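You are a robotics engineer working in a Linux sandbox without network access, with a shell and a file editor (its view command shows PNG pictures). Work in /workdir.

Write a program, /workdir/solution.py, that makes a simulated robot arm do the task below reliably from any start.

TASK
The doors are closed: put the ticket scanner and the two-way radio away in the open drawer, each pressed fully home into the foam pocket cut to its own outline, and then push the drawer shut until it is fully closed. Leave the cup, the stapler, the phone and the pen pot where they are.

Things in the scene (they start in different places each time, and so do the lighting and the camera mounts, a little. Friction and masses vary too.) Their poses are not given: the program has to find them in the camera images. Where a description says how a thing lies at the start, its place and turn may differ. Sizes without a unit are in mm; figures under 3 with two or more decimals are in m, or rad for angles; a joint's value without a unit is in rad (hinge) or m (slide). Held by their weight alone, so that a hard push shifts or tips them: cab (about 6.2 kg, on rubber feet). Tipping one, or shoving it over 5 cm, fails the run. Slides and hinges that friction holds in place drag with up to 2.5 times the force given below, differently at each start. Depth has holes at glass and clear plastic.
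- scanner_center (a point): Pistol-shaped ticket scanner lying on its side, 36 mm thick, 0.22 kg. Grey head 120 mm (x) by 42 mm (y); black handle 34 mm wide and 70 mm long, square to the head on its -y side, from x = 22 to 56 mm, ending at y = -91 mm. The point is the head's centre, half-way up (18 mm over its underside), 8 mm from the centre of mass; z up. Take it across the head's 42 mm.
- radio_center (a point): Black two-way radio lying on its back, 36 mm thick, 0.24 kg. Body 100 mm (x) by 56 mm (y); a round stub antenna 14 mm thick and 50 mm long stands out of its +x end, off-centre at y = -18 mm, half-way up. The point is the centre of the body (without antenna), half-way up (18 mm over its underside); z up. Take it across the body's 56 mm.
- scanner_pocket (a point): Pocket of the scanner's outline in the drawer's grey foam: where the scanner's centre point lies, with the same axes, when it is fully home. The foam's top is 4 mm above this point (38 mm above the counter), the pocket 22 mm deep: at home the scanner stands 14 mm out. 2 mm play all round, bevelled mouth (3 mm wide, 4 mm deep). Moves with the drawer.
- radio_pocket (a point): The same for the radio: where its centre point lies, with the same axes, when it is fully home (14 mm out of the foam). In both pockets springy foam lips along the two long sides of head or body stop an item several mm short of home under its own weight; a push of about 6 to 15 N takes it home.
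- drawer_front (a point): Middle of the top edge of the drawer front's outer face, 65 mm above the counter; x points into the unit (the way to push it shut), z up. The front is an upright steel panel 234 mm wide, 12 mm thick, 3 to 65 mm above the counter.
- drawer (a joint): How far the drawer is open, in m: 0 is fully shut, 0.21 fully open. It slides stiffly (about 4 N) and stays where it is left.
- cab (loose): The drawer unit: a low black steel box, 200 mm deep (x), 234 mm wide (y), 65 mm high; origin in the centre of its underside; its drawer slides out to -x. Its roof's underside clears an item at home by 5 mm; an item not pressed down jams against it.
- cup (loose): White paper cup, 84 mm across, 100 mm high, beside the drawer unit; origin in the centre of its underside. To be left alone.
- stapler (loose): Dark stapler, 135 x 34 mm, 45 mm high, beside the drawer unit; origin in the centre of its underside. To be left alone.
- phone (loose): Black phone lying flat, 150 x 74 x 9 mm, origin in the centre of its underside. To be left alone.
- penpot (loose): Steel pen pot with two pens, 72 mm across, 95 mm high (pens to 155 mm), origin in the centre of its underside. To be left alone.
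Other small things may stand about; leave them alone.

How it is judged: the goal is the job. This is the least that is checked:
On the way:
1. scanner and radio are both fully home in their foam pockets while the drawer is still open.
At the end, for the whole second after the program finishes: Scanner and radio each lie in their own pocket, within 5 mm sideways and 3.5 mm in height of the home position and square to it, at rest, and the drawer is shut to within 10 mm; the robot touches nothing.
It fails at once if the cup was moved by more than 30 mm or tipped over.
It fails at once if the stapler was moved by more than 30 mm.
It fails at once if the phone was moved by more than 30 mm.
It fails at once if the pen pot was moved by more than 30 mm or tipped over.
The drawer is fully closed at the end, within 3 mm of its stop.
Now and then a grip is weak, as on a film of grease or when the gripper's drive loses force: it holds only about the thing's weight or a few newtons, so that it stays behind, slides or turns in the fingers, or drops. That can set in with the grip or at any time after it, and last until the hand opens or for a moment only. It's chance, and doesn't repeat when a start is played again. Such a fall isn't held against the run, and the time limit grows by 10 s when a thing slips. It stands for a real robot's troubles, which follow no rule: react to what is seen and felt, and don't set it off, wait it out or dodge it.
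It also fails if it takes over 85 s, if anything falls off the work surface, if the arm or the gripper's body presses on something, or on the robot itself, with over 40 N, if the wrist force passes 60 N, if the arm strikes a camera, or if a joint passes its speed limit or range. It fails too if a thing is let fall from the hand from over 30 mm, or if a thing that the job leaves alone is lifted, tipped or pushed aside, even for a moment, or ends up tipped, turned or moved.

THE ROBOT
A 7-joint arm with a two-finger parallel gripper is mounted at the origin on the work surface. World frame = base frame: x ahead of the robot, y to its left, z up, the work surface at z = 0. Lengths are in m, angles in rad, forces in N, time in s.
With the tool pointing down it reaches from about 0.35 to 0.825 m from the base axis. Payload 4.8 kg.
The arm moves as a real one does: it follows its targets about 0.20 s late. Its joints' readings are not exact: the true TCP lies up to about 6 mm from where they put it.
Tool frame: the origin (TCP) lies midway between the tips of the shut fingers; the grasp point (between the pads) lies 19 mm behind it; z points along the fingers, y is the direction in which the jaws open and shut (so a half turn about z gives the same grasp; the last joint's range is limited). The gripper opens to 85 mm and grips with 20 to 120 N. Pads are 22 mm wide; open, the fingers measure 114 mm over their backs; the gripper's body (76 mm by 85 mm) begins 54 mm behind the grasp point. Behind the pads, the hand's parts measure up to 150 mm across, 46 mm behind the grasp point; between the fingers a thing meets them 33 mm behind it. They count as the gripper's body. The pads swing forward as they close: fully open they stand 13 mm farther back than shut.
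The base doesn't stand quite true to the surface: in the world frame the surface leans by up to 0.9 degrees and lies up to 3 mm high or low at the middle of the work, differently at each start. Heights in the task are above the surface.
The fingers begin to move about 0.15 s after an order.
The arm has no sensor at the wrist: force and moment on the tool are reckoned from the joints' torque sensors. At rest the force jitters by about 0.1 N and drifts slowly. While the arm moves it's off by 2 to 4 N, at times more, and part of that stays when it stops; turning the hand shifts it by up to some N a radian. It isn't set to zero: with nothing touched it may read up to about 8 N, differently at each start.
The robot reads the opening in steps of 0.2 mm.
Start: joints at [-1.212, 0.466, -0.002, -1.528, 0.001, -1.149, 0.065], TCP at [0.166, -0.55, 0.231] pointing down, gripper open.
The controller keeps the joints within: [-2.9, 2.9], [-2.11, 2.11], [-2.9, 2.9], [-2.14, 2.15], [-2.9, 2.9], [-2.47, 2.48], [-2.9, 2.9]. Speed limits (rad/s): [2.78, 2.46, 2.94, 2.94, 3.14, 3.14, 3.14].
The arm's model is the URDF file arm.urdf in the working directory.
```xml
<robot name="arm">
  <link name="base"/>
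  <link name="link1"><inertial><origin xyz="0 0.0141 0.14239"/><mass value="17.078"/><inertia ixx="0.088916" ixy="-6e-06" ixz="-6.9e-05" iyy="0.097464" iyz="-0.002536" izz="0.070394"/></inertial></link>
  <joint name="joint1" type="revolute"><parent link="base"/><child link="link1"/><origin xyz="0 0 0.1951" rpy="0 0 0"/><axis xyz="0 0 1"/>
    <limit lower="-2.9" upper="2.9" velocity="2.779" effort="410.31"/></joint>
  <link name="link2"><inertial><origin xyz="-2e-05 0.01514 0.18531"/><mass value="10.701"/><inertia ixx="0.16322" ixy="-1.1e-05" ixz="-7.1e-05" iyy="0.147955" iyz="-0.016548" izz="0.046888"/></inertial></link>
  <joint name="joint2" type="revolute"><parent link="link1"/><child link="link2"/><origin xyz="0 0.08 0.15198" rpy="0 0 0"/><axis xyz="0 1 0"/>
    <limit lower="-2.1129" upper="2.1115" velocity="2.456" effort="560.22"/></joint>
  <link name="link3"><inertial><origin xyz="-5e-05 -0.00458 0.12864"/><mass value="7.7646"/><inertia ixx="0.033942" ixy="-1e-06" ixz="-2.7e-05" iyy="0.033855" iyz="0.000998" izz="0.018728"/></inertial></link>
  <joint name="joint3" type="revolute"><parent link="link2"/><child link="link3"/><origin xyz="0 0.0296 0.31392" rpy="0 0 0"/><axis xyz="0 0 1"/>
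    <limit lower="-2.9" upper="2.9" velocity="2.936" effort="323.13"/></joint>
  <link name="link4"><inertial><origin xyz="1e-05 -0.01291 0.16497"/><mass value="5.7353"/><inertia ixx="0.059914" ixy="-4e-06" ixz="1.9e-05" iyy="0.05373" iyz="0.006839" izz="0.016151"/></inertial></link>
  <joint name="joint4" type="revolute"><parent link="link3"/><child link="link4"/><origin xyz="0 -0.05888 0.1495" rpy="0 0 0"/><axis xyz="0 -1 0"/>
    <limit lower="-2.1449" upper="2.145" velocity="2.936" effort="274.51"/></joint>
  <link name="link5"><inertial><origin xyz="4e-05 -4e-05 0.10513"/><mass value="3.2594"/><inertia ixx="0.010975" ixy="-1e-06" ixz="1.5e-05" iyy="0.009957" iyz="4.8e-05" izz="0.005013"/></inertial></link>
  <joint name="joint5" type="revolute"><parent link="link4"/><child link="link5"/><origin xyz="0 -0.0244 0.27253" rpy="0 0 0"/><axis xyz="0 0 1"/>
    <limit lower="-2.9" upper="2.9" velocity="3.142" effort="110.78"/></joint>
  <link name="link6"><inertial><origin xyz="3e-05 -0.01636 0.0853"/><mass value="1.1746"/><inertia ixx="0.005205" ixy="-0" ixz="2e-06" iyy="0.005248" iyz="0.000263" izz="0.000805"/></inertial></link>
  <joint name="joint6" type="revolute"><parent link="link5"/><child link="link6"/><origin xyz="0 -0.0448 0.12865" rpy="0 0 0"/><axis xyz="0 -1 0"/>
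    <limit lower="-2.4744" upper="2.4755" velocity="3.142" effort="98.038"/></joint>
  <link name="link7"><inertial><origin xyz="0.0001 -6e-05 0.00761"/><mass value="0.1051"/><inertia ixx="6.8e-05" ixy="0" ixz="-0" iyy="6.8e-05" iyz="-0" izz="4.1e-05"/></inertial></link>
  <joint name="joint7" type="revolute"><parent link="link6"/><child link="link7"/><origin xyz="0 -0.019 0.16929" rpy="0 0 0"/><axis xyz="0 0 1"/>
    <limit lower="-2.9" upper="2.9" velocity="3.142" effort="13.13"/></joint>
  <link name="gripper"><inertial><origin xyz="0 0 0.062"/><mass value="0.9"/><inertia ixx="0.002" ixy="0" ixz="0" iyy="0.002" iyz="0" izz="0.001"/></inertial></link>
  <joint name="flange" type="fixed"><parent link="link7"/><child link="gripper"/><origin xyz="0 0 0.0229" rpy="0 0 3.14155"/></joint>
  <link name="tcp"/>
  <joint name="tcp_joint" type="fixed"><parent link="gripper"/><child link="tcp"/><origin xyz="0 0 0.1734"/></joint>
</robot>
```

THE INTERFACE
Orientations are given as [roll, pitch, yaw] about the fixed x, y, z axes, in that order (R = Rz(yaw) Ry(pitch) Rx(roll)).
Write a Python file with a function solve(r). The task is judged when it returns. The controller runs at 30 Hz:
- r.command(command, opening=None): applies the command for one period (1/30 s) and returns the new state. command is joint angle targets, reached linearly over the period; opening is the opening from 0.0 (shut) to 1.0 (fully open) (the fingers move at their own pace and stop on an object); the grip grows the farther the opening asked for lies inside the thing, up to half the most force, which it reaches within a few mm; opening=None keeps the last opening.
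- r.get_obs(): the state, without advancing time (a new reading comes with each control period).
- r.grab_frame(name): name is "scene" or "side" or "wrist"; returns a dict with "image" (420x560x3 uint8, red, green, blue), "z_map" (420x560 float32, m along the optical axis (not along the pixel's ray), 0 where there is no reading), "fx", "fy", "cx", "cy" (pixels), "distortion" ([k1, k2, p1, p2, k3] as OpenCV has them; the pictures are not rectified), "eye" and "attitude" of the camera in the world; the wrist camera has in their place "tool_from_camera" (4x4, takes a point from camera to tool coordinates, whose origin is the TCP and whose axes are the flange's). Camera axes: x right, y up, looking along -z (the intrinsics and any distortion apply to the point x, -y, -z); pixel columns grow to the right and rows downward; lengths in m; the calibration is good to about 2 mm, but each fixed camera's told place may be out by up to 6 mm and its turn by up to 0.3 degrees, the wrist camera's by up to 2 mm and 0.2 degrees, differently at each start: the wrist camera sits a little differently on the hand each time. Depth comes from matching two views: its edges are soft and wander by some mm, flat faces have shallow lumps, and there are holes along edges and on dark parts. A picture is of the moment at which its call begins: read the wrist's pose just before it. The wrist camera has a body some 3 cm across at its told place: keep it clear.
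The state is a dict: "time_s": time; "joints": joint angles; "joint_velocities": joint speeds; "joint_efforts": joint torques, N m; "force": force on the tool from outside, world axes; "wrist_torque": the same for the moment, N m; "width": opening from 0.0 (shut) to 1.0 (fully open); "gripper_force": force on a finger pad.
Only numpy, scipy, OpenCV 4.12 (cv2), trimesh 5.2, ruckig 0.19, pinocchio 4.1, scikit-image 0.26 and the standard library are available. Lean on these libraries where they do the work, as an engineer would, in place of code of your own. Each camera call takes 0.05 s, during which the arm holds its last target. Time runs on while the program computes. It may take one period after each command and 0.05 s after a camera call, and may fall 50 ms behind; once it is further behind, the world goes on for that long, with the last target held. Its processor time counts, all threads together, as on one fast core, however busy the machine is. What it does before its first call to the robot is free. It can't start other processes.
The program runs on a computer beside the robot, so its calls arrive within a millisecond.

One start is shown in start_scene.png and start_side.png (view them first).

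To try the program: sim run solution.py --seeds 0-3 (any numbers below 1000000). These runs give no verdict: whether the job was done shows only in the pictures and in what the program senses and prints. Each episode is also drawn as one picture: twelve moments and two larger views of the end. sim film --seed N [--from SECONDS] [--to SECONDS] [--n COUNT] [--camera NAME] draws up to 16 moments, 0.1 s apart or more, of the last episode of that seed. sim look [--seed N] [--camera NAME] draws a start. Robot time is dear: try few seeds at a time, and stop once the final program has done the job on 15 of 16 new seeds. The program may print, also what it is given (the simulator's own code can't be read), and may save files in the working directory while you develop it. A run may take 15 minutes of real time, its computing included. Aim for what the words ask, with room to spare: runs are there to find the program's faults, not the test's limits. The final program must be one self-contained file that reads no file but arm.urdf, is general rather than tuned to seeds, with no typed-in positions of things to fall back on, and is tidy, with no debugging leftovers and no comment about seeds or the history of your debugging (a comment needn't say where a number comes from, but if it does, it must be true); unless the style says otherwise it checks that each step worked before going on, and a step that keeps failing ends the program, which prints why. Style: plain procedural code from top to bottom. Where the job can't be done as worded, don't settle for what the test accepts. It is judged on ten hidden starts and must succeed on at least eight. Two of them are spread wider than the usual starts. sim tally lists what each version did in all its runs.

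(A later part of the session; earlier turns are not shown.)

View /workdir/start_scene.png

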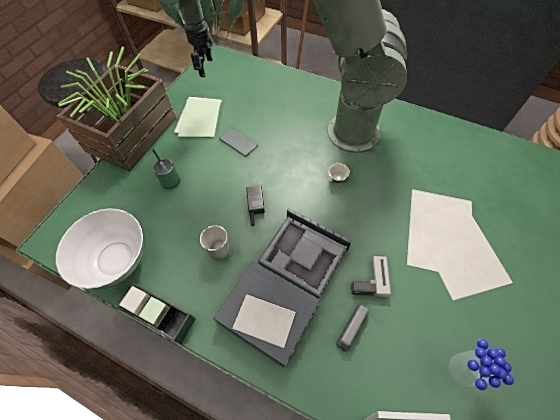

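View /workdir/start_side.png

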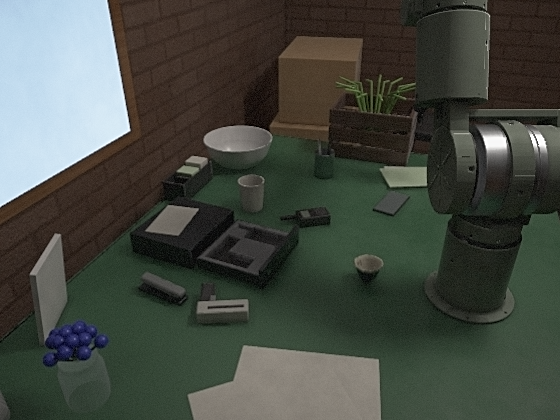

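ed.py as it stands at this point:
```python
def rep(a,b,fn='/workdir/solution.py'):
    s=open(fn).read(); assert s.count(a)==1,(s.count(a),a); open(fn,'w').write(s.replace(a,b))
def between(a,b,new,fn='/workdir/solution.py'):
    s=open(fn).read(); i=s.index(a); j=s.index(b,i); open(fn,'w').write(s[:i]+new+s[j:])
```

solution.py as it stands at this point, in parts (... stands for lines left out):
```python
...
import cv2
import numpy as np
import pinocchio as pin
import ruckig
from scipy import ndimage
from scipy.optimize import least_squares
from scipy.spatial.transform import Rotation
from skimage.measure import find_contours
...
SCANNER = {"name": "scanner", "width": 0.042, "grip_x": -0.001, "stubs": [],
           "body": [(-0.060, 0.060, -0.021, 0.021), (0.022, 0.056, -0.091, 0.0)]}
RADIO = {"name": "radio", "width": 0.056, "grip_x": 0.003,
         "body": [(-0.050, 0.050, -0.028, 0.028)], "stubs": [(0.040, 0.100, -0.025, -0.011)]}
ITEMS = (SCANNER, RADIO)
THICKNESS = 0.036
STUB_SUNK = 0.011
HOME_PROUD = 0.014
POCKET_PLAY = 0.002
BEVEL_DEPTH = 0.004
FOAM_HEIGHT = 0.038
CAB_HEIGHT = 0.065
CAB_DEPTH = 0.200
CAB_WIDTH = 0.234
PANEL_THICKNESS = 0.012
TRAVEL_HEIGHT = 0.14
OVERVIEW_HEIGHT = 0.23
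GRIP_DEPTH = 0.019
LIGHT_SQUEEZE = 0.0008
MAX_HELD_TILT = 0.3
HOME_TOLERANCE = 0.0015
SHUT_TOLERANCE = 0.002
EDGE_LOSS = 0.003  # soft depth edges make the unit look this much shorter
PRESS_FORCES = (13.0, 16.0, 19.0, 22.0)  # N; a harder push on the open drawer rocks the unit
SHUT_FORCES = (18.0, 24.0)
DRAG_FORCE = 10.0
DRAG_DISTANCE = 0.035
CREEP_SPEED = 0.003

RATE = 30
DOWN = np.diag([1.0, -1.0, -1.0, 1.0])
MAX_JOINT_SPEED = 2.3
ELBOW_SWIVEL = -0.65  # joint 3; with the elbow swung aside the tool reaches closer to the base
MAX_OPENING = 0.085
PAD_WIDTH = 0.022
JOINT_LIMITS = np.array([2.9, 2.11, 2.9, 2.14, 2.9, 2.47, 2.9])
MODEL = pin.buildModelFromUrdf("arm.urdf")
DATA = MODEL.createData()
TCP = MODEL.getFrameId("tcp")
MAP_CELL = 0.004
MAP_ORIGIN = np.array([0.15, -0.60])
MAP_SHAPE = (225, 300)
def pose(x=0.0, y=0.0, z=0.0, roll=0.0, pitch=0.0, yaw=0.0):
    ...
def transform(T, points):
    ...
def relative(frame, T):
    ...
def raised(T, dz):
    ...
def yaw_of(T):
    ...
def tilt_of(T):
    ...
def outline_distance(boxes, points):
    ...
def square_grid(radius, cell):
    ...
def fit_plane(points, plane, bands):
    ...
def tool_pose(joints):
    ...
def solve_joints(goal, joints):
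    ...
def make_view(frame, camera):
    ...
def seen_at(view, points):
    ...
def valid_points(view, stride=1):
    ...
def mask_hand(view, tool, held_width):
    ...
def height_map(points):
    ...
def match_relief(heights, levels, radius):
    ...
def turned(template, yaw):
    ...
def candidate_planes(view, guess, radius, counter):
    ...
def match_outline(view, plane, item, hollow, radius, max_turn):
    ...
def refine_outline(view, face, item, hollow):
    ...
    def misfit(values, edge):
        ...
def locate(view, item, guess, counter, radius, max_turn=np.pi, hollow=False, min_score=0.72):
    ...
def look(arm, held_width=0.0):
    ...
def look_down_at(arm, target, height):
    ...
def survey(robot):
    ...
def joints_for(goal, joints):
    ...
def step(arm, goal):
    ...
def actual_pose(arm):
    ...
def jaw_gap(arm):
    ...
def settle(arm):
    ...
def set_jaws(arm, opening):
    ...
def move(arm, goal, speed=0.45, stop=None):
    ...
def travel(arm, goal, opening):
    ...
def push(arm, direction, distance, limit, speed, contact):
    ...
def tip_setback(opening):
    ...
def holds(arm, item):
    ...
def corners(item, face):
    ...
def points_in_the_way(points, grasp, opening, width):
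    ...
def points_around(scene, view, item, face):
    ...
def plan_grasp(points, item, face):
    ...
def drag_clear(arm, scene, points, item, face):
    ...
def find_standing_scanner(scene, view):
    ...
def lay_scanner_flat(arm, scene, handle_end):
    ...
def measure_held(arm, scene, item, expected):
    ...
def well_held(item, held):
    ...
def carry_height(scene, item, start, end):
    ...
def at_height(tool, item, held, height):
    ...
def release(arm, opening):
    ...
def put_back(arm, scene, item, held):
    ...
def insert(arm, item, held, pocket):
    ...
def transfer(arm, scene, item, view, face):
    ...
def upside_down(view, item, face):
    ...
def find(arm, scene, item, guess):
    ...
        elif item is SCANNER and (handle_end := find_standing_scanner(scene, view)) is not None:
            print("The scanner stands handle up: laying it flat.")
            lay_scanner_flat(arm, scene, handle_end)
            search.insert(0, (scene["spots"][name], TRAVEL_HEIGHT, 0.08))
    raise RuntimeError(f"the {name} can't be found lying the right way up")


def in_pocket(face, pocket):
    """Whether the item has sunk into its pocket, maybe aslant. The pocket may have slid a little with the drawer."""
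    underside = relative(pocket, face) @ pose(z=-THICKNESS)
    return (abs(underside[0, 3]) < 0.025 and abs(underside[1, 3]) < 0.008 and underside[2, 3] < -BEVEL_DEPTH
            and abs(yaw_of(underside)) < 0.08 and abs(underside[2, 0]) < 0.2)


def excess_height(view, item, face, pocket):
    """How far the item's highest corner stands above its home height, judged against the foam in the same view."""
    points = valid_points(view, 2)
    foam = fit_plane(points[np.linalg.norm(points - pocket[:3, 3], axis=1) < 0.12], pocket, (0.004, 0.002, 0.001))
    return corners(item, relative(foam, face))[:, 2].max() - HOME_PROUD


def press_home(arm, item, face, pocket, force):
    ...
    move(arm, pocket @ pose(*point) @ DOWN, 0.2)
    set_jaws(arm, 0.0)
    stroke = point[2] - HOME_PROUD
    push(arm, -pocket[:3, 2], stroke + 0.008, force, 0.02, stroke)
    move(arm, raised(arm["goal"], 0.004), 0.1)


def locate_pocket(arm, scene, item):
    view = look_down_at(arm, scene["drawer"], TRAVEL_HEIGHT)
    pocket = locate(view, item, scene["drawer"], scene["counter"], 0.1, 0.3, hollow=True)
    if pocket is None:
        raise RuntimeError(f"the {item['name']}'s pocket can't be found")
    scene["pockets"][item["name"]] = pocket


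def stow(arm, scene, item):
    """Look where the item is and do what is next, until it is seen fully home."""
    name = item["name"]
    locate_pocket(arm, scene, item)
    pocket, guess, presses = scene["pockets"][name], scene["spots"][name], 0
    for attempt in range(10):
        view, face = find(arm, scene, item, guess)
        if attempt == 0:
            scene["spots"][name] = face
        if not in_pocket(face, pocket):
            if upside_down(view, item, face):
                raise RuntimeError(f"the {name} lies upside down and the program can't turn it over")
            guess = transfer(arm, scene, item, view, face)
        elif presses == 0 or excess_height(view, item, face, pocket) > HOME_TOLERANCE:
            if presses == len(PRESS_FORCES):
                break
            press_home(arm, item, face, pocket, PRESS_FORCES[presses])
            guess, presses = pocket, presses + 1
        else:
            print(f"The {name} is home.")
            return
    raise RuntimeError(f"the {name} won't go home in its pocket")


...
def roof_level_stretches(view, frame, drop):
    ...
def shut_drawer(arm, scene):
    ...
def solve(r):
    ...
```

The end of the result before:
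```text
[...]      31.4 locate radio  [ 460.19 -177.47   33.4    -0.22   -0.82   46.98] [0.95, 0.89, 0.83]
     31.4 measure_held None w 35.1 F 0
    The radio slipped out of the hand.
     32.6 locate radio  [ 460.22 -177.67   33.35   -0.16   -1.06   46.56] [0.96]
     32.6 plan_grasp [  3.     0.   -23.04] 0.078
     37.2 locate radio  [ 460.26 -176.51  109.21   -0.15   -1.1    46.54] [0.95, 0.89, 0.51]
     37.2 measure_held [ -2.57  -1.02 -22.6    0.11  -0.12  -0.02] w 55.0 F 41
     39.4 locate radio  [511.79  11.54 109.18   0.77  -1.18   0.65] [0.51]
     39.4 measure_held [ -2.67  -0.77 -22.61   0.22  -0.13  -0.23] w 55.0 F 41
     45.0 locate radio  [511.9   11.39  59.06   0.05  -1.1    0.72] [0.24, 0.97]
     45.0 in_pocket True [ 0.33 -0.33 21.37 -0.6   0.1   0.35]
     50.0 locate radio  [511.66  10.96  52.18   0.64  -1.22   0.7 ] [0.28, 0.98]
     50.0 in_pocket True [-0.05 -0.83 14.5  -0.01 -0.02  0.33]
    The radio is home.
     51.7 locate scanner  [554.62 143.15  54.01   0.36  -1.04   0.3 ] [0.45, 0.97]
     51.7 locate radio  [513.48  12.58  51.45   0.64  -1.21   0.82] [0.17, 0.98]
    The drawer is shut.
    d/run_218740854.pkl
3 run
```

```bash
cd /workdir; python - <<'E'
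from ed import *
between('def in_pocket','def excess','''def in_pocket(face, pocket):
    """Whether the item has sunk into its pocket, maybe aslant."""
    underside = relative(pocket, face) @ pose(z=-THICKNESS)
    x, y, z = underside[:3, 3]
    # An item sunk past half the pocket's depth is in at both ends, even if the drawer has slid since it was measured.
    return (abs(x) < (0.025 if z < -0.0125 else 0.006) and abs(y) < 0.008 and z < -BEVEL_DEPTH
            and abs(yaw_of(underside)) < 0.08 and abs(underside[2, 0]) < 0.2)


''')
between('def locate_pocket','def stow','''def locate_pocket(arm, scene, item):
    """Measure the item's pocket; if it is hidden, an earlier measurement stands."""
    view = look_down_at(arm, scene["drawer"], TRAVEL_HEIGHT)
    pocket = locate(view, item, scene["drawer"], scene["counter"], 0.1, 0.3, hollow=True)
    if pocket is not None:
        scene["pockets"][item["name"]] = pocket
    elif item["name"] not in scene["pockets"]:
        raise RuntimeError(f"the {item['name']}'s pocket can't be found")


''')
rep('''    pocket, guess, presses = scene["pockets"][name], scene["spots"][name], 0
''','''    guess, presses = scene["spots"][name], 0
''')
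rep('''        if attempt == 0:
''','''        pocket = scene["pockets"][name]
        if attempt == 0:
''')
rep("ELBOW_SWIVEL = -0.65","ELBOW_SWIVEL = -0.8")
E
cat > t8.py <<'E'
exec(open('solution.py').read())
import pickle,glob
seen=set()
for fn in sorted(glob.glob('d/run*')):
  L=pickle.load(open(fn,'rb'));k=round(L['fr'][0][2]['fx'],3)
  if k in seen: continue
  seen.add(k)
  class R:
    def grab_frame(s,n): return L['fr'][0][2]
  _m=match_relief;C=[]
  def mr(h,l,r):
    x=_m(h,l,r)
    if r<.2:
      h=h.copy();i,j=np.indices(h.shape);c=(x[1][:2,3]-MAP_ORIGIN)/MAP_CELL;h[np.hypot(i-c[0],j-c[1])<25]=0
      y=_m(h,l,r);C.append('%.2f/%.2f@%s'%(x[0],y[0],np.round(y[1][:2,3],2)))
    else: C.append(np.round(x[1][:2,3],2))
    return x
  match_relief=mr;sc=survey(R());match_relief=_m;print(*C)
E
python t8.py; sed -n '/^def look(arm/,$p' solution.py; awk 'length>120' solution.py
```

```text
[0.53 0.1 ] 0.19/0.37@[0.39 0.36] 0.17/0.38@[0.61 0.36]
def look(arm, held_width=0.0):
    settle(arm)
    state = arm["robot"].get_obs()
    tool = tool_pose(state["joints"])
    frame = arm["robot"].grab_frame("wrist")
    view = make_view(frame, tool @ frame["tool_from_camera"])
    mask_hand(view, tool, held_width)
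    view["tool"] = tool
    return view


def look_down_at(arm, target, height):
    """Look at `target` with the tool turned as it is and the given height above the counter."""
    travel(arm, pose(target[0, 3], target[1, 3], height, yaw=yaw_of(target)) @ pose(-0.015) @ DOWN, MAX_OPENING)
    return look(arm)


def survey(robot):
    """The counter's plane, the rough poses of the drawer and of the items, and the other things' points."""
    frame = robot.grab_frame("scene")
    points = valid_points(make_view(frame, pose(*frame["eye"], *frame["attitude"])))
    points = points[(points[:, 0] > 0.15) & (points[:, 0] < 0.95) & (np.abs(points[:, 1]) < 0.6)]
    counter = fit_plane(points, np.eye(4), (0.025, 0.01, 0.006, 0.004, 0.004))
    points = transform(np.linalg.inv(counter), points)
    side = CAB_WIDTH / 2
    unit = [([(0.1, 0.1 + CAB_DEPTH, -side, side), (-0.1 - PANEL_THICKNESS, -0.1, -side, side)], CAB_HEIGHT),
            ([(-0.1, 0.1, 0.007 - side, side - 0.007)], FOAM_HEIGHT - 0.005)]
    cost, drawer = match_relief(height_map(points), unit, 0.35)
    if cost > 0.4:
        raise RuntimeError("no drawer unit with an open drawer in sight")
    scene = {"counter": counter, "drawer": counter @ raised(drawer, FOAM_HEIGHT), "spots": {}, "pockets": {}}
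    free = outline_distance(unit[0][0] + unit[1][0], transform(np.linalg.inv(drawer), points)) > 0.015
    for item in ITEMS:
        levels = [(item["body"], THICKNESS), (item["stubs"], THICKNESS - STUB_SUNK)]
        cost, spot = match_relief(height_map(points[free]), levels, 0.13)
        if cost > 0.5:
            raise RuntimeError(f"no {item['name']} in sight")
        free &= outline_distance(item["body"], transform(np.linalg.inv(spot), points)) > 0.02
        if relative(drawer, spot)[0, 0] < 0:  # a half turn is hard to tell from afar: the wrist camera will settle it
            spot = spot @ pose(yaw=np.pi)
        scene["spots"][item["name"]] = counter @ raised(spot, THICKNESS)
    scene["others"] = transform(counter, points[free & (points[:, 2] > 0.05) & (points[:, 2] < 0.2)])
    return scene


# ---------------------------------------------------------------- moving

def joints_for(goal, joints):
    joints = solve_joints(goal, joints)
    if joints is None:
        raise RuntimeError(f"the arm can't reach {np.round(goal[:3, 3], 3)} with the hand turned as needed")
    return joints


def step(arm, goal):
    joints = arm["joints"].copy()
    joints[2] += np.clip(3.0 * (ELBOW_SWIVEL - joints[2]), -0.5, 0.5) / RATE
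    joints = joints_for(goal, joints)
    if np.abs(joints - arm["joints"]).max() > MAX_JOINT_SPEED / RATE:
        raise RuntimeError("a joint would have to turn too fast")
    arm["joints"], arm["goal"] = joints, goal
    arm["state"] = arm["robot"].command(joints, arm["opening"] / MAX_OPENING)


def actual_pose(arm):
    return tool_pose(arm["state"]["joints"])


def jaw_gap(arm):
    return arm["state"]["width"] * MAX_OPENING


def settle(arm):
    for _ in range(RATE):
        step(arm, arm["goal"])
        error = relative(arm["goal"], actual_pose(arm))
        if np.linalg.norm(error[:3, 3]) < 0.001 and np.abs(arm["state"]["joint_velocities"]).max() < 0.015:
            return


def set_jaws(arm, opening):
    """Order an opening and wait until the fingers have stopped."""
    arm["opening"], gaps = opening, []
    for count in range(2 * RATE):
        step(arm, arm["goal"])
        gaps.append(jaw_gap(arm))
        if abs(gaps[-1] - opening) < 0.0005 or (count > 9 and np.ptp(gaps[-4:]) < 0.0003):
            return


def move(arm, goal, speed=0.45, stop=None):
    """Move in a straight line; give up, returning False, as soon as stop() holds."""
    start = arm["goal"]
    shift, turn = goal[:3, 3] - start[:3, 3], pin.log3(start[:3, :3].T @ goal[:3, :3])
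    sweep = np.abs(joints_for(goal, arm["joints"]) - arm["joints"]).max()
    length = max(np.linalg.norm(shift), 0.3 * sweep, 1e-6)
    request, profile = ruckig.InputParameter(1), ruckig.Trajectory(1)
    request.target_position = [length]
    request.max_velocity, request.max_acceleration, request.max_jerk = [speed], [2.2 * speed], [11 * speed]
    ruckig.Ruckig(1).calculate(request, profile)
    for tick in range(1, int(profile.duration * RATE) + 2):
        share = profile.at_time(min(tick / RATE, profile.duration))[0][0] / length
        step(arm, pin.SE3(start[:3, :3] @ pin.exp3(share * turn), start[:3, 3] + share * shift).homogeneous)
        if stop is not None and stop():
            return False
    return True


def travel(arm, goal, opening):
    """Go with an empty hand to a pose above the things on the counter, rising first if need be."""
    if arm["goal"][2, 3] < TRAVEL_HEIGHT - 0.001 and np.hypot(*(goal - arm["goal"])[:2, 3]) > 0.025:
        move(arm, raised(arm["goal"], TRAVEL_HEIGHT - arm["goal"][2, 3]))
    arm["opening"] = opening
    move(arm, goal)


def push(arm, direction, distance, limit, speed, contact):
    """Advance by `distance` or until the force rises by `limit`, creeping from where hard `contact` is due."""
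    settle(arm)
    start, zero, gone, pace = arm["goal"], arm["state"]["force"].copy(), 0.0, 0.0
    while gone < distance:
        if (zero - arm["state"]["force"]) @ direction > limit:
            lag = (arm["goal"] - actual_pose(arm))[:3, 3] @ direction
            step(arm, pose(*(gone - min(lag, 0.006) - 0.0005) * direction) @ start)
            return
        pace = min(speed, pace + 0.08 / RATE, CREEP_SPEED + 2.5 * max(0.0, contact - gone))
        gone += pace / RATE
        step(arm, pose(*gone * direction) @ start)
    settle(arm)


# ---------------------------------------------------------------- handling the items

def tip_setback(opening):
    """How far the fingertips stand behind the TCP."""
    return 0.013 * (opening / MAX_OPENING) ** 2.8


def holds(arm, item):
    return abs(jaw_gap(arm) - item["width"]) < 0.004


def corners(item, face):
    boxes = item["body"] + item["stubs"]
    return transform(face, np.array([(x, y, z) for box in boxes for x in box[:2] for y in box[2:]
                                     for z in (0, -THICKNESS)]))


def points_in_the_way(points, grasp, opening, width):
    """How many points the hand would meet on its way in to `grasp`."""
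    x, y, z = transform(np.linalg.inv(grasp), points).T
    camera = (np.abs(x - 0.066) < 0.022) & (np.abs(y) < 0.022) & (z < -0.12)
    x, y, z = np.abs(x), np.abs(y), z + tip_setback(width)
    fingers = (z < 0.002) & (x < 0.013) & (y > opening / 2 - 0.002) & (y < opening / 2 + 0.016)
    links = (z < -0.035) & (x < 0.023) & (y < opening / 2 + np.clip(-0.6 * z, 0, 0.036))
    body = (z < -0.065) & (x < 0.043) & (y < 0.048)
    return np.count_nonzero(fingers | links | body | camera)


def points_around(scene, view, item, face):
    """The points near the item that are not its own."""
    points = np.vstack([valid_points(view, 2), scene["others"]])
    local = transform(np.linalg.inv(face), points)
    distance = outline_distance(item["body"] + item["stubs"], local)
    return points[((distance > 0.004) | (local[:, 2] > 0.005)) & (distance < 0.15)]


def plan_grasp(points, item, face):
    """The most central, deepest grasp for which the hand has room and the opening to come in with, or None."""
    for shift in (0.0, -0.012, -0.024, -0.036):
        for depth in (GRIP_DEPTH, 0.012, 0.008):
            for room in (0.022, 0.014):
                grasp = face @ pose(item["grip_x"] + shift, z=-depth - tip_setback(item["width"])) @ DOWN
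                if points_in_the_way(points, grasp, item["width"] + room, item["width"]) < 6:
                    return grasp, item["width"] + room
    return None


def drag_clear(arm, scene, points, item, face):
    """Slide an item that leaves no room for the fingers toward free space, with the shut fingers on its top."""
    level = scene["counter"] @ pose(*relative(scene["counter"], face)[:3, 3], yaw=yaw_of(face))
    local = transform(np.linalg.inv(level), points)
    local = local[local[:, 2] > 0.006 - THICKNESS]
    shifts = [np.array([np.cos(angle), np.sin(angle), 0]) * DRAG_DISTANCE for angle in np.arange(8) * np.pi / 4]
    shift = min(shifts, key=lambda shift: np.count_nonzero(
        np.minimum(outline_distance(item["body"], local - shift) - 0.025,
                   outline_distance(item["body"] + item["stubs"], local - shift / 2) - 0.005) < 0))
    gap = 0.008 + 0.012 * np.tan(tilt_of(face))
    arm["opening"] = 0.0
    move(arm, level @ pose(*-0.25 * shift) @ pose(z=gap) @ DOWN, 0.2)
    push(arm, -level[:3, 2], gap + 0.008, 6.0, 0.01, 0.006)
    settle(arm)
    start, zero, sunk = arm["goal"], arm["state"]["force"][2], 0.0
    for share in np.linspace(0, 1.25, 3 * RATE):
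        force = arm["state"]["force"][2] - zero
        sunk += np.clip(1 - force / DRAG_FORCE, -3, 1) * 0.002 / RATE
        step(arm, pose(*level[:3, :3] @ (share * shift - [0, 0, sunk])) @ start)
        if force > 3 * DRAG_FORCE:
            break
    move(arm, raised(arm["goal"], 0.01), 0.1)
    return level @ pose(*shift)


def find_standing_scanner(scene, view):
    """The pose of the handle's end if the view shows the scanner standing handle up, else None."""
    (head_x0, head_x1, _, back), (handle_x0, handle_x1, end, _) = SCANNER["body"]
    points = transform(np.linalg.inv(scene["counter"]), valid_points(view, 2))
    top = points[np.abs(points[:, 2] - (back - end)) < 0.005]
    if len(top) < 200:
        return None
    for radius in (0.05, 0.03):
        top = top[np.linalg.norm(top - np.median(top, axis=0), axis=1) < radius]
        if len(top) < 200:
            return None
    middle = (handle_x0 + handle_x1) / 2
    head = [(head_x0 - middle, head_x1 - middle, -THICKNESS / 2, THICKNESS / 2)]
    points = points[np.abs(points[:, 2] - (top[:, 2].mean() + back + end)) < 0.0015]
    tries = [pose(*top.mean(axis=0), yaw=yaw) for yaw in np.radians(np.arange(0, 360, 3))]
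    counts = [np.count_nonzero(outline_distance(head, transform(np.linalg.inv(T), points)) < 0) for T in tries]
    return scene["counter"] @ tries[np.argmax(counts)] if max(counts) > 100 else None


def lay_scanner_flat(arm, scene, handle_end):
    """Move the standing scanner by its handle to where it lay at first, and tip it over there with one finger."""
    (_, _, _, back), (handle_x0, handle_x1, end, _) = SCANNER["body"]
    above = pose(*handle_end[:3, 3], yaw=yaw_of(arm["goal"])) @ pose(-0.02)
    handle_end = find_standing_scanner(scene, look_down_at(arm, above, OVERVIEW_HEIGHT - 0.03))
    if handle_end is None:
        return
    grip = pose(z=-0.028) @ DOWN
    grasp = handle_end @ grip
    goal = scene["spots"]["scanner"] @ pose((handle_x0 + handle_x1) / 2, back + 0.008, back - end - THICKNESS) @ grip
    travel(arm, raised(grasp, TRAVEL_HEIGHT - grasp[2, 3]), MAX_OPENING)
    move(arm, grasp, 0.15)
    settle(arm)
    set_jaws(arm, THICKNESS - LIGHT_SQUEEZE)
    move(arm, raised(grasp, 0.005), 0.2)
    arm["opening"] = 0.0
    for tool in (raised(grasp, 0.015), raised(goal, 0.015), raised(goal, 0.006)):
        move(arm, tool, 0.2)
    if abs(jaw_gap(arm) - THICKNESS) < 0.004:
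        push(arm, -scene["counter"][:3, 2], 0.014, 6.0, 0.01, 0.004)
        set_jaws(arm, MAX_OPENING)
        move(arm, goal @ pose(y=0.09), 0.1)


def measure_held(arm, scene, item, expected):
    """The item's pose in the tool frame; None if it can't be made out."""
    view = look(arm, item["width"])
    face = locate(view, item, view["tool"] @ expected, scene["counter"], 0.03, 0.1, min_score=0.35)
    return None if face is None or not holds(arm, item) else relative(view["tool"], face)


def well_held(item, held):
    return held is not None and tilt_of(held) < MAX_HELD_TILT and held[2, 3] < -tip_setback(item["width"]) - 0.004


def carry_height(scene, item, start, end):
    """Height of the item's underside that clears the drawer unit and all it passes over between two poses."""
    heights = [scene["drawer"][2, 3] - FOAM_HEIGHT + CAB_HEIGHT]
    turn = yaw_of(relative(start, end))
    for share in np.linspace(0, 1, 20):
        place = pose(*start[:2, 3] + share * (end - start)[:2, 3], yaw=yaw_of(start) + share * turn)
        distance = outline_distance(item["body"] + item["stubs"], transform(np.linalg.inv(place), scene["others"]))
        heights.extend(scene["others"][distance < 0.025, 2])
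    return max(heights) + 0.013


def at_height(tool, item, held, height):
    """The tool pose, moved up or down until the held item's lowest corner is at `height`."""
    return raised(tool, height - corners(item, tool @ held)[:, 2].min())


def release(arm, opening):
    set_jaws(arm, opening)
    move(arm, arm["goal"] @ pose(z=-0.025), 0.2)


def put_back(arm, scene, item, held):
    """Lay a badly held item down where it lay at first."""
    spot, now = scene["spots"][item["name"]], arm["goal"]
    tool, path = pose(*spot[:2, 3], now[2, 3], yaw=yaw_of(spot)) @ DOWN, []
    if np.linalg.norm((tool - now)[:3, 3]) > 0.04:
        height = TRAVEL_HEIGHT + 0.04
        if held is not None:
            clearance = carry_height(scene, item, now @ held, spot)
            height = max(at_height(T, item, held, clearance)[2, 3] for T in (now, tool))
        path = [raised(T, height - T[2, 3]) for T in (now, tool)]
    if held is not None:
        tool = at_height(tool, item, held, spot[2, 3] - THICKNESS + 0.008)
    path.append(tool)
    if not all(move(arm, goal, 0.3, lambda: not holds(arm, item)) for goal in path):
        return
    # A light grip lets the item turn flat, and yield, as it meets the counter.
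    set_jaws(arm, item["width"] - LIGHT_SQUEEZE)
    distance = tool[2, 3] - spot[2, 3] + GRIP_DEPTH
    contact = distance if held is None else (tool @ held @ pose(-held[0, 3]))[2, 3] - spot[2, 3] - 0.002
    push(arm, -spot[:3, 2], distance + 0.006, 8.0, 0.02, contact)
    release(arm, item["width"] + 0.022)


def insert(arm, item, held, pocket):
    """Lower the held item into its pocket until the fingertips are just above the foam; False if it won't enter."""
    tips = transform(np.linalg.inv(held), np.array([(side * PAD_WIDTH / 2, 0, -tip_setback(item["width"]))
                                                    for side in (-1, 1)]))
    depth = min(THICKNESS + tips[:, 2].min() - 0.003, THICKNESS - HOME_PROUD - 0.004)
    above = pocket @ pose(z=THICKNESS + 0.005) @ np.linalg.inv(held)
    down = -pocket[:3, 2]
    if not move(arm, above, 0.15, lambda: not holds(arm, item)):
        return False
    push(arm, down, 0.005 + depth, 12.0, 0.015, 0.009 + depth)
    return (actual_pose(arm) - above)[:3, 3] @ down - 0.005 > BEVEL_DEPTH + 0.002


def transfer(arm, scene, item, view, face):
    """Take the item from `face` to its pocket, or as far as the grip lasts. Returns where to look for it next."""
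    name, pocket = item["name"], scene["pockets"][item["name"]]
    points = points_around(scene, view, item, face)
    plan = plan_grasp(points, item, face)
    if plan is None:
        print(f"No room for the fingers beside the {name}: sliding it clear.")
        return drag_clear(arm, scene, points, item, face)
    grasp, opening = plan
    held = relative(grasp, face)
    arm["opening"] = opening
    move(arm, grasp @ pose(z=-0.05))
    move(arm, grasp, 0.12)
    settle(arm)
    # The pads swing forward as they squeeze, so the full grip comes only once the item is off its support.
    set_jaws(arm, item["width"] - LIGHT_SQUEEZE)
    if not holds(arm, item):
        print(f"The fingers did not close properly on the {name}.")
        release(arm, opening)
        return face
    move(arm, raised(grasp, 0.005), 0.2)
    arm["opening"] = 0.0

    height = carry_height(scene, item, face, pocket)
    for above_pocket in (False, True):
        tool = pocket @ np.linalg.inv(held) if above_pocket else grasp
        if not move(arm, at_height(tool, item, held, height), 0.3, lambda: not holds(arm, item)):
            break
        held = measure_held(arm, scene, item, held)
        if not well_held(item, held):
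            break
    else:
        if insert(arm, item, held, pocket):
            release(arm, item["width"] + 0.016)
            return pocket

    if not holds(arm, item):
        print(f"The {name} slipped out of the hand.")
        return actual_pose(arm) @ DOWN
    print(f"The {name} won't enter its pocket." if well_held(item, held) else f"The {name} has shifted in the hand.")
    put_back(arm, scene, item, held)
    left_at = actual_pose(arm) @ DOWN
    if above_pocket:
        locate_pocket(arm, scene, item)
    return left_at


def upside_down(view, item, face):
    mirrored = {part: [(x0, x1, -y1, -y0) for x0, x1, y0, y1 in item[part]] for part in ("body", "stubs")}
    right_way_up = match_outline(view, face, item, False, 0.01, 0.0)[0]
    return match_outline(view, face, mirrored, False, 0.06, np.pi)[0] > right_way_up + 0.04


def find(arm, scene, item, guess):
    """Look for the item near `guess`, then more widely there, at its pocket and where it lay at first."""
    name = item["name"]
    search = [(guess, TRAVEL_HEIGHT, 0.08), (guess, OVERVIEW_HEIGHT, 0.15),
              (scene["pockets"][name], OVERVIEW_HEIGHT, 0.15), (scene["spots"][name], OVERVIEW_HEIGHT, 0.15)]
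    for _ in range(7):
        if not search:
            break
        place, height, radius = search.pop(0)
        place = pose(place[0, 3], place[1, 3], THICKNESS, yaw=yaw_of(place))
        view = look_down_at(arm, place, height)
        face = locate(view, item, place, scene["counter"], radius)
        if face is not None:
            offset = relative(place, face)
            if height == TRAVEL_HEIGHT and np.hypot(*offset[:2, 3]) < 0.04 and abs(yaw_of(offset)) < 0.35:
                return view, face
            search.insert(0, (face, TRAVEL_HEIGHT, 0.04))
        elif item is SCANNER and (handle_end := find_standing_scanner(scene, view)) is not None:
            print("The scanner stands handle up: laying it flat.")
            lay_scanner_flat(arm, scene, handle_end)
            search.insert(0, (scene["spots"][name], TRAVEL_HEIGHT, 0.08))
    raise RuntimeError(f"the {name} can't be found lying the right way up")


def in_pocket(face, pocket):
    """Whether the item has sunk into its pocket, maybe aslant."""
    underside = relative(pocket, face) @ pose(z=-THICKNESS)
    x, y, z = underside[:3, 3]
    # An item sunk past half the pocket's depth is in at both ends, even if the drawer has slid since it was measured.
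    return (abs(x) < (0.025 if z < -0.0125 else 0.006) and abs(y) < 0.008 and z < -BEVEL_DEPTH
            and abs(yaw_of(underside)) < 0.08 and abs(underside[2, 0]) < 0.2)


def excess_height(view, item, face, pocket):
    """How far the item's highest corner stands above its home height, judged against the foam in the same view."""
    points = valid_points(view, 2)
    foam = fit_plane(points[np.linalg.norm(points - pocket[:3, 3], axis=1) < 0.12], pocket, (0.004, 0.002, 0.001))
    return corners(item, relative(foam, face))[:, 2].max() - HOME_PROUD


def press_home(arm, item, face, pocket, force):
    """Press with the shut fingers: near the item's middle, or on its high side if it lies rolled in the pocket."""
    offset = relative(pocket, face)
    spots = np.array([(np.clip(0.4 * offset[2, 0], -0.025, 0.025), 0.0, 0.0)])
    if abs(offset[2, 1]) > 0.2:
        spots = np.array([((x0 + x1) / 2, y, 0.0) for x0, x1, y0, y1 in item["body"] for y in (y0 + 0.012, y1 - 0.012)])
    point = max(transform(offset, spots), key=lambda spot: spot[2])
    point[2] += 0.008 + 0.012 * np.tan(tilt_of(offset))
    arm["opening"] = 0.0
    move(arm, pocket @ pose(*point) @ DOWN, 0.2)
    set_jaws(arm, 0.0)
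    stroke = point[2] - HOME_PROUD
    push(arm, -pocket[:3, 2], stroke + 0.008, force, 0.02, stroke)
    move(arm, raised(arm["goal"], 0.004), 0.1)


def locate_pocket(arm, scene, item):
    """Measure the item's pocket; if it is hidden, an earlier measurement stands."""
    view = look_down_at(arm, scene["drawer"], TRAVEL_HEIGHT)
    pocket = locate(view, item, scene["drawer"], scene["counter"], 0.1, 0.3, hollow=True)
    if pocket is not None:
        scene["pockets"][item["name"]] = pocket
    elif item["name"] not in scene["pockets"]:
        raise RuntimeError(f"the {item['name']}'s pocket can't be found")


def stow(arm, scene, item):
    """Look where the item is and do what is next, until it is seen fully home."""
    name = item["name"]
    locate_pocket(arm, scene, item)
    guess, presses = scene["spots"][name], 0
    for attempt in range(10):
        view, face = find(arm, scene, item, guess)
        pocket = scene["pockets"][name]
        if attempt == 0:
            scene["spots"][name] = face
        if not in_pocket(face, pocket):
            if upside_down(view, item, face):
                raise RuntimeError(f"the {name} lies upside down and the program can't turn it over")
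            guess = transfer(arm, scene, item, view, face)
        elif presses == 0 or excess_height(view, item, face, pocket) > HOME_TOLERANCE:
            if presses == len(PRESS_FORCES):
                break
            press_home(arm, item, face, pocket, PRESS_FORCES[presses])
            guess, presses = pocket, presses + 1
        else:
            print(f"The {name} is home.")
            return
    raise RuntimeError(f"the {name} won't go home in its pocket")


# ---------------------------------------------------------------- the drawer

def roof_level_stretches(view, frame, drop):
    """The (start, end) stretches along the drawer's middle line that lie less than `drop` below the roof."""
    x, y = np.meshgrid(np.arange(-0.2, 0.4, 0.0005), np.linspace(-0.025, 0.025, 11), indexing="ij")
    seen = seen_at(view, transform(frame, np.stack([x, y, np.full_like(x, CAB_HEIGHT - FOAM_HEIGHT)], axis=-1)))
    high = np.mean(transform(np.linalg.inv(frame), seen)[..., 2] > CAB_HEIGHT - FOAM_HEIGHT - drop, axis=1) > 0.5
    stretches = [(x[run, 0][0], x[run, 0][-1]) for run, in ndimage.find_objects(ndimage.label(high)[0])]
    return [(start, end) for start, end in stretches if end - start > 0.004]


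def shut_drawer(arm, scene):
    view = look_down_at(arm, scene["drawer"] @ pose(0.02), OVERVIEW_HEIGHT)
    for item in ITEMS:
        pocket = scene["pockets"][item["name"]]
        face = locate(view, item, raised(pocket, HOME_PROUD), scene["counter"], 0.04, 0.1)
        if face is None or excess_height(view, item, face, pocket) > 2 * HOME_TOLERANCE:
            raise RuntimeError(f"the {item['name']} is no longer home: leaving the drawer open")

    # The drawer's frame lies in the foam's top, on the middle line, with x the way to push.
    first, second = scene["pockets"].values()
    between = relative(first, second)
    frame = first @ pose(*between[:3, 3] / 2, yaw=yaw_of(between) / 2)
    local = transform(np.linalg.inv(frame), valid_points(view))
    foam = local[(np.abs(local[:, 2]) < 0.003) & np.all(np.abs(local[:, :2]) < [0.04, 0.14], axis=1)]
    frame = frame @ pose(y=np.mean(np.percentile(foam[:, 1], [1, 99])))
    stretches = roof_level_stretches(view, frame, 0.009)
    if len(stretches) < 2:
        raise RuntimeError("the drawer's front and the unit's roof can't be made out")
    front, roof = stretches[0][1] - PANEL_THICKNESS, stretches[-1][0]

    ahead, shut = frame[:3, 0], roof - PANEL_THICKNESS
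    for force in SHUT_FORCES:
        start = frame @ pose(front - 0.015 - PAD_WIDTH / 2) @ DOWN
        travel(arm, raised(start, TRAVEL_HEIGHT - start[2, 3]), 0.0)
        move(arm, start, 0.25)
        stroke = shut - front + 0.015
        push(arm, ahead, stroke + 0.012, force, 0.08, stroke - 0.002)
        move(arm, pose(*-0.015 * ahead) @ arm["goal"], 0.15)
        view = look_down_at(arm, frame @ pose(shut + 0.125), OVERVIEW_HEIGHT)
        stretches = roof_level_stretches(view, frame, CAB_HEIGHT / 2)
        if not stretches:
            raise RuntimeError("the drawer unit can't be made out")
        front = stretches[0][0]
        if stretches[-1][1] - front + EDGE_LOSS < CAB_DEPTH + PANEL_THICKNESS + SHUT_TOLERANCE:
            print("The drawer is shut.")
            return
    raise RuntimeError("the drawer won't shut fully")


def solve(r):
    state = r.get_obs()
    arm = {"robot": r, "state": state, "joints": state["joints"].copy(), "goal": tool_pose(state["joints"]),
           "opening": MAX_OPENING}
    try:
        scene = survey(r)
        for item in ITEMS:
            stow(arm, scene, item)
        shut_drawer(arm, scene)
    except RuntimeError as error:
        print(f"Stopped: {error}.")
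```

```bash
cd /workdir; python - <<'E'
from ed import *
rep('"""Look at `target` with the tool turned as it is and the given height above the counter."""','"""Look at `target` from the given height, with the hand open and turned to the target\'s heading."""')
rep('''    if len(top) < 200:
        return None
    for radius in (0.05, 0.03):
        top = top[np.linalg.norm(top - np.median(top, axis=0), axis=1) < radius]
        if len(top) < 200:
            return None
''','''    for radius in (0.05, 0.03):
        if len(top):
            top = top[np.linalg.norm(top - np.median(top, axis=0), axis=1) < radius]
    if len(top) < 200:
        return None
''')
rep('''def shut_drawer(arm, scene):
''','''def shut_drawer(arm, scene):
    """Check that both items are still home, push the drawer to its stop and check the unit's overall length."""
''')
rep('''            print(f"The {name} is home.")''','''            print(f"The {name} is home, its top {1000 * relative(pocket, face)[2, 3]:.1f} mm above the foam.")''')
rep('''        if stretches[-1][1] - front + EDGE_LOSS < CAB_DEPTH + PANEL_THICKNESS + SHUT_TOLERANCE:
            print("The drawer is shut.")''','''        gap = stretches[-1][1] - front + EDGE_LOSS - CAB_DEPTH - PANEL_THICKNESS
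        if gap < SHUT_TOLERANCE:
            print(f"The drawer is shut, its gap measured as {1000 * gap:.1f} mm.")''')
E
sed -i "s/k=round(L\['fr'\]\[0\]\[2\]\['fx'\],3)/k=round(L['fr'][0][2]['eye'][0],6)/" t8.py; python t8.py; sim run solution.py --seeds 100-107
```

```text
[0.53 0.1 ] 0.19/0.37@[0.39 0.36] 0.17/0.38@[0.61 0.36]
[0.57 0.04] 0.24/0.37@[0.51 0.31] 0.17/0.38@[0.71 0.27]
[ 0.56 -0.06] 0.20/0.39@[ 0.43 -0.28] 0.28/0.38@[0.71 0.17]
[ 0.54 -0.04] 0.19/0.34@[ 0.43 -0.29] 0.21/0.28@[ 0.66 -0.29]
[0.55 0.12] 0.21/0.36@[ 0.9 -0.6] 0.27/0.36@[ 0.93 -0.6 ]
[ 0.52 -0.15] 0.20/0.36@[ 0.63 -0.37] 0.20/0.30@[ 0.64 -0.38]
[ 0.57 -0.04] 0.29/0.38@[0.49 0.24] 0.20/0.26@[ 0.68 -0.29]
[ 0.57 -0.05] 0.21/0.36@[ 0.49 -0.31] 0.24/0.32@[ 0.7  -0.29]
[0.55 0.09] 0.20/0.38@[0.49 0.33] 0.20/0.30@[ 0.64 -0.16]
[ 0.55 -0.05] 0.20/0.34@[ 0.46 -0.3 ] 0.23/0.28@[ 0.65 -0.31]
[ 0.54 -0.1 ] 0.19/0.37@[ 0.43 -0.33] 0.25/0.37@[0.68 0.14]
[ 0.55 -0.07] 0.28/0.36@[ 0.43 -0.31] 0.22/0.30@[ 0.63 -0.32]
[0.55 0.03] 0.19/0.38@[0.44 0.27] 0.25/0.39@[0.64 0.28]
[0.55 0.03] 0.24/0.38@[0.47 0.3 ] 0.20/0.28@[ 0.63 -0.23]
[ 0.55 -0.01] 0.19/0.37@[ 0.44 -0.24] 0.24/0.34@[ 0.63 -0.26]
[ 0.55 -0.11] 0.21/0.37@[0.44 0.17] 0.23/0.29@[ 0.65 -0.36]
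[0.54 0.08] 0.22/0.39@[0.49 0.35] 0.18/0.31@[ 0.62 -0.17]
[ 0.54 -0.01] 0.25/0.36@[0.45 0.26] 0.24/0.39@[0.22 0.02]
[0.56 0.07] 0.21/0.37@[0.51 0.35] 0.17/0.26@[ 0.63 -0.17]
[0.54 0.09] 0.20/0.37@[0.42 0.33] 0.16/0.30@[ 0.65 -0.16]
[0.55 0.13] 0.20/0.34@[ 0.43 -0.12] 0.24/0.32@[ 0.64 -0.12]
[0.58 0.12] 0.20/0.36@[0.53 0.38] 0.17/0.31@[ 0.67 -0.14]
[0.53 0.07] 0.19/0.36@[ 0.44 -0.18] 0.18/0.41@[0.65 0.31]
[ 0.5  -0.13] 0.20/0.34@[0.41 0.14] 0.19/0.34@[0.59 0.12]
seed 100: ran (57.85 s, 4.27 s of it while the program computed)
  peaks (forces smoothed over 0.04 s; joint_speed as a share of its limit): {'wrist_N': 21.05, 'joint_speed': 0.47}
  printed:
    The scanner is home, its top 14.6 mm above the foam.
    The radio is home, its top 14.4 mm above the foam.
    The drawer is shut, its gap measured as 1.0 mm.
seed 101: ran (58.78 s, 4.26 s of it while the program computed)
  peaks (forces smoothed over 0.04 s; joint_speed as a share of its limit): {'wrist_N': 23.11, 'joint_speed': 0.48}
  printed:
    The scanner is home, its top 14.3 mm above the foam.
    The radio is home, its top 14.1 mm above the foam.
    The drawer is shut, its gap measured as 0.5 mm.
seed 102: ran (59.3 s, 4.02 s of it while the program computed)
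  peaks (forces smoothed over 0.04 s; joint_speed as a share of its limit): {'wrist_N': 25.21, 'joint_speed': 0.52}
  printed:
    The scanner is home, its top 14.1 mm above the foam.
    The radio is home, its top 14.4 mm above the foam.
    The drawer is shut, its gap measured as -0.5 mm.
seed 103: ran (58.65 s, 4.17 s of it while the program computed)
  peaks (forces smoothed over 0.04 s; joint_speed as a share of its limit): {'wrist_N': 23.92, 'joint_speed': 0.5}
  printed:
    The scanner is home, its top 14.4 mm above the foam.
    The radio is home, its top 14.2 mm above the foam.
    The drawer is shut, its gap measured as -0.5 mm.
seed 104: ran (57.95 s, 4.23 s of it while the program computed)
  peaks (forces smoothed over 0.04 s; joint_speed as a share of its limit): {'wrist_N': 22.45, 'joint_speed': 0.49}
  printed:
    The scanner is home, its top 14.2 mm above the foam.
    The radio is home, its top 14.3 mm above the foam.
    The drawer is shut, its gap measured as -2.0 mm.
seed 105: ran (57.49 s, 4.17 s of it while the program computed)
  peaks (forces smoothed over 0.04 s; joint_speed as a share of its limit): {'wrist_N': 18.76, 'joint_speed': 0.52}
  printed:
    The scanner is home, its top 14.0 mm above the foam.
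    The radio is home, its top 14.3 mm above the foam.
    The drawer is shut, its gap measured as -1.0 mm.
seed 106: ran (59.48 s, 4.13 s of it while the program computed)
  peaks (forces smoothed over 0.04 s; joint_speed as a share of its limit): {'wrist_N': 18.8, 'joint_speed': 0.47}
  printed:
    The scanner is home, its top 14.2 mm above the foam.
    The radio is home, its top 14.3 mm above the foam.
    The drawer is shut, its gap measured as -1.0 mm.
seed 107: ran (58.9 s, 4.08 s of it while the program computed)
  peaks (forces smoothed over 0.04 s; joint_speed as a share of its limit): {'wrist_N': 22.56, 'joint_speed': 0.49}
  printed:
    The scanner is home, its top 14.1 mm above the foam.
    The radio is home, its top 14.2 mm above the foam.
    The drawer is shut, its gap measured as -2.0 mm.
seed 100 drawn, picture: /workdir/pics/film_44_100.png
seed 101 drawn, picture: /workdir/pics/film_44_101.png
seed 102 drawn, picture: /workdir/pics/film_44_102.png
seed 103 drawn, picture: /workdir/pics/film_44_103.png
seed 104 drawn, picture: /workdir/pics/film_44_104.png
seed 105 drawn, picture: /workdir/pics/film_44_105.png
seed 106 drawn, picture: /workdir/pics/film_44_106.png
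seed 107 drawn, picture: /workdir/pics/film_44_107.png
8 run
```

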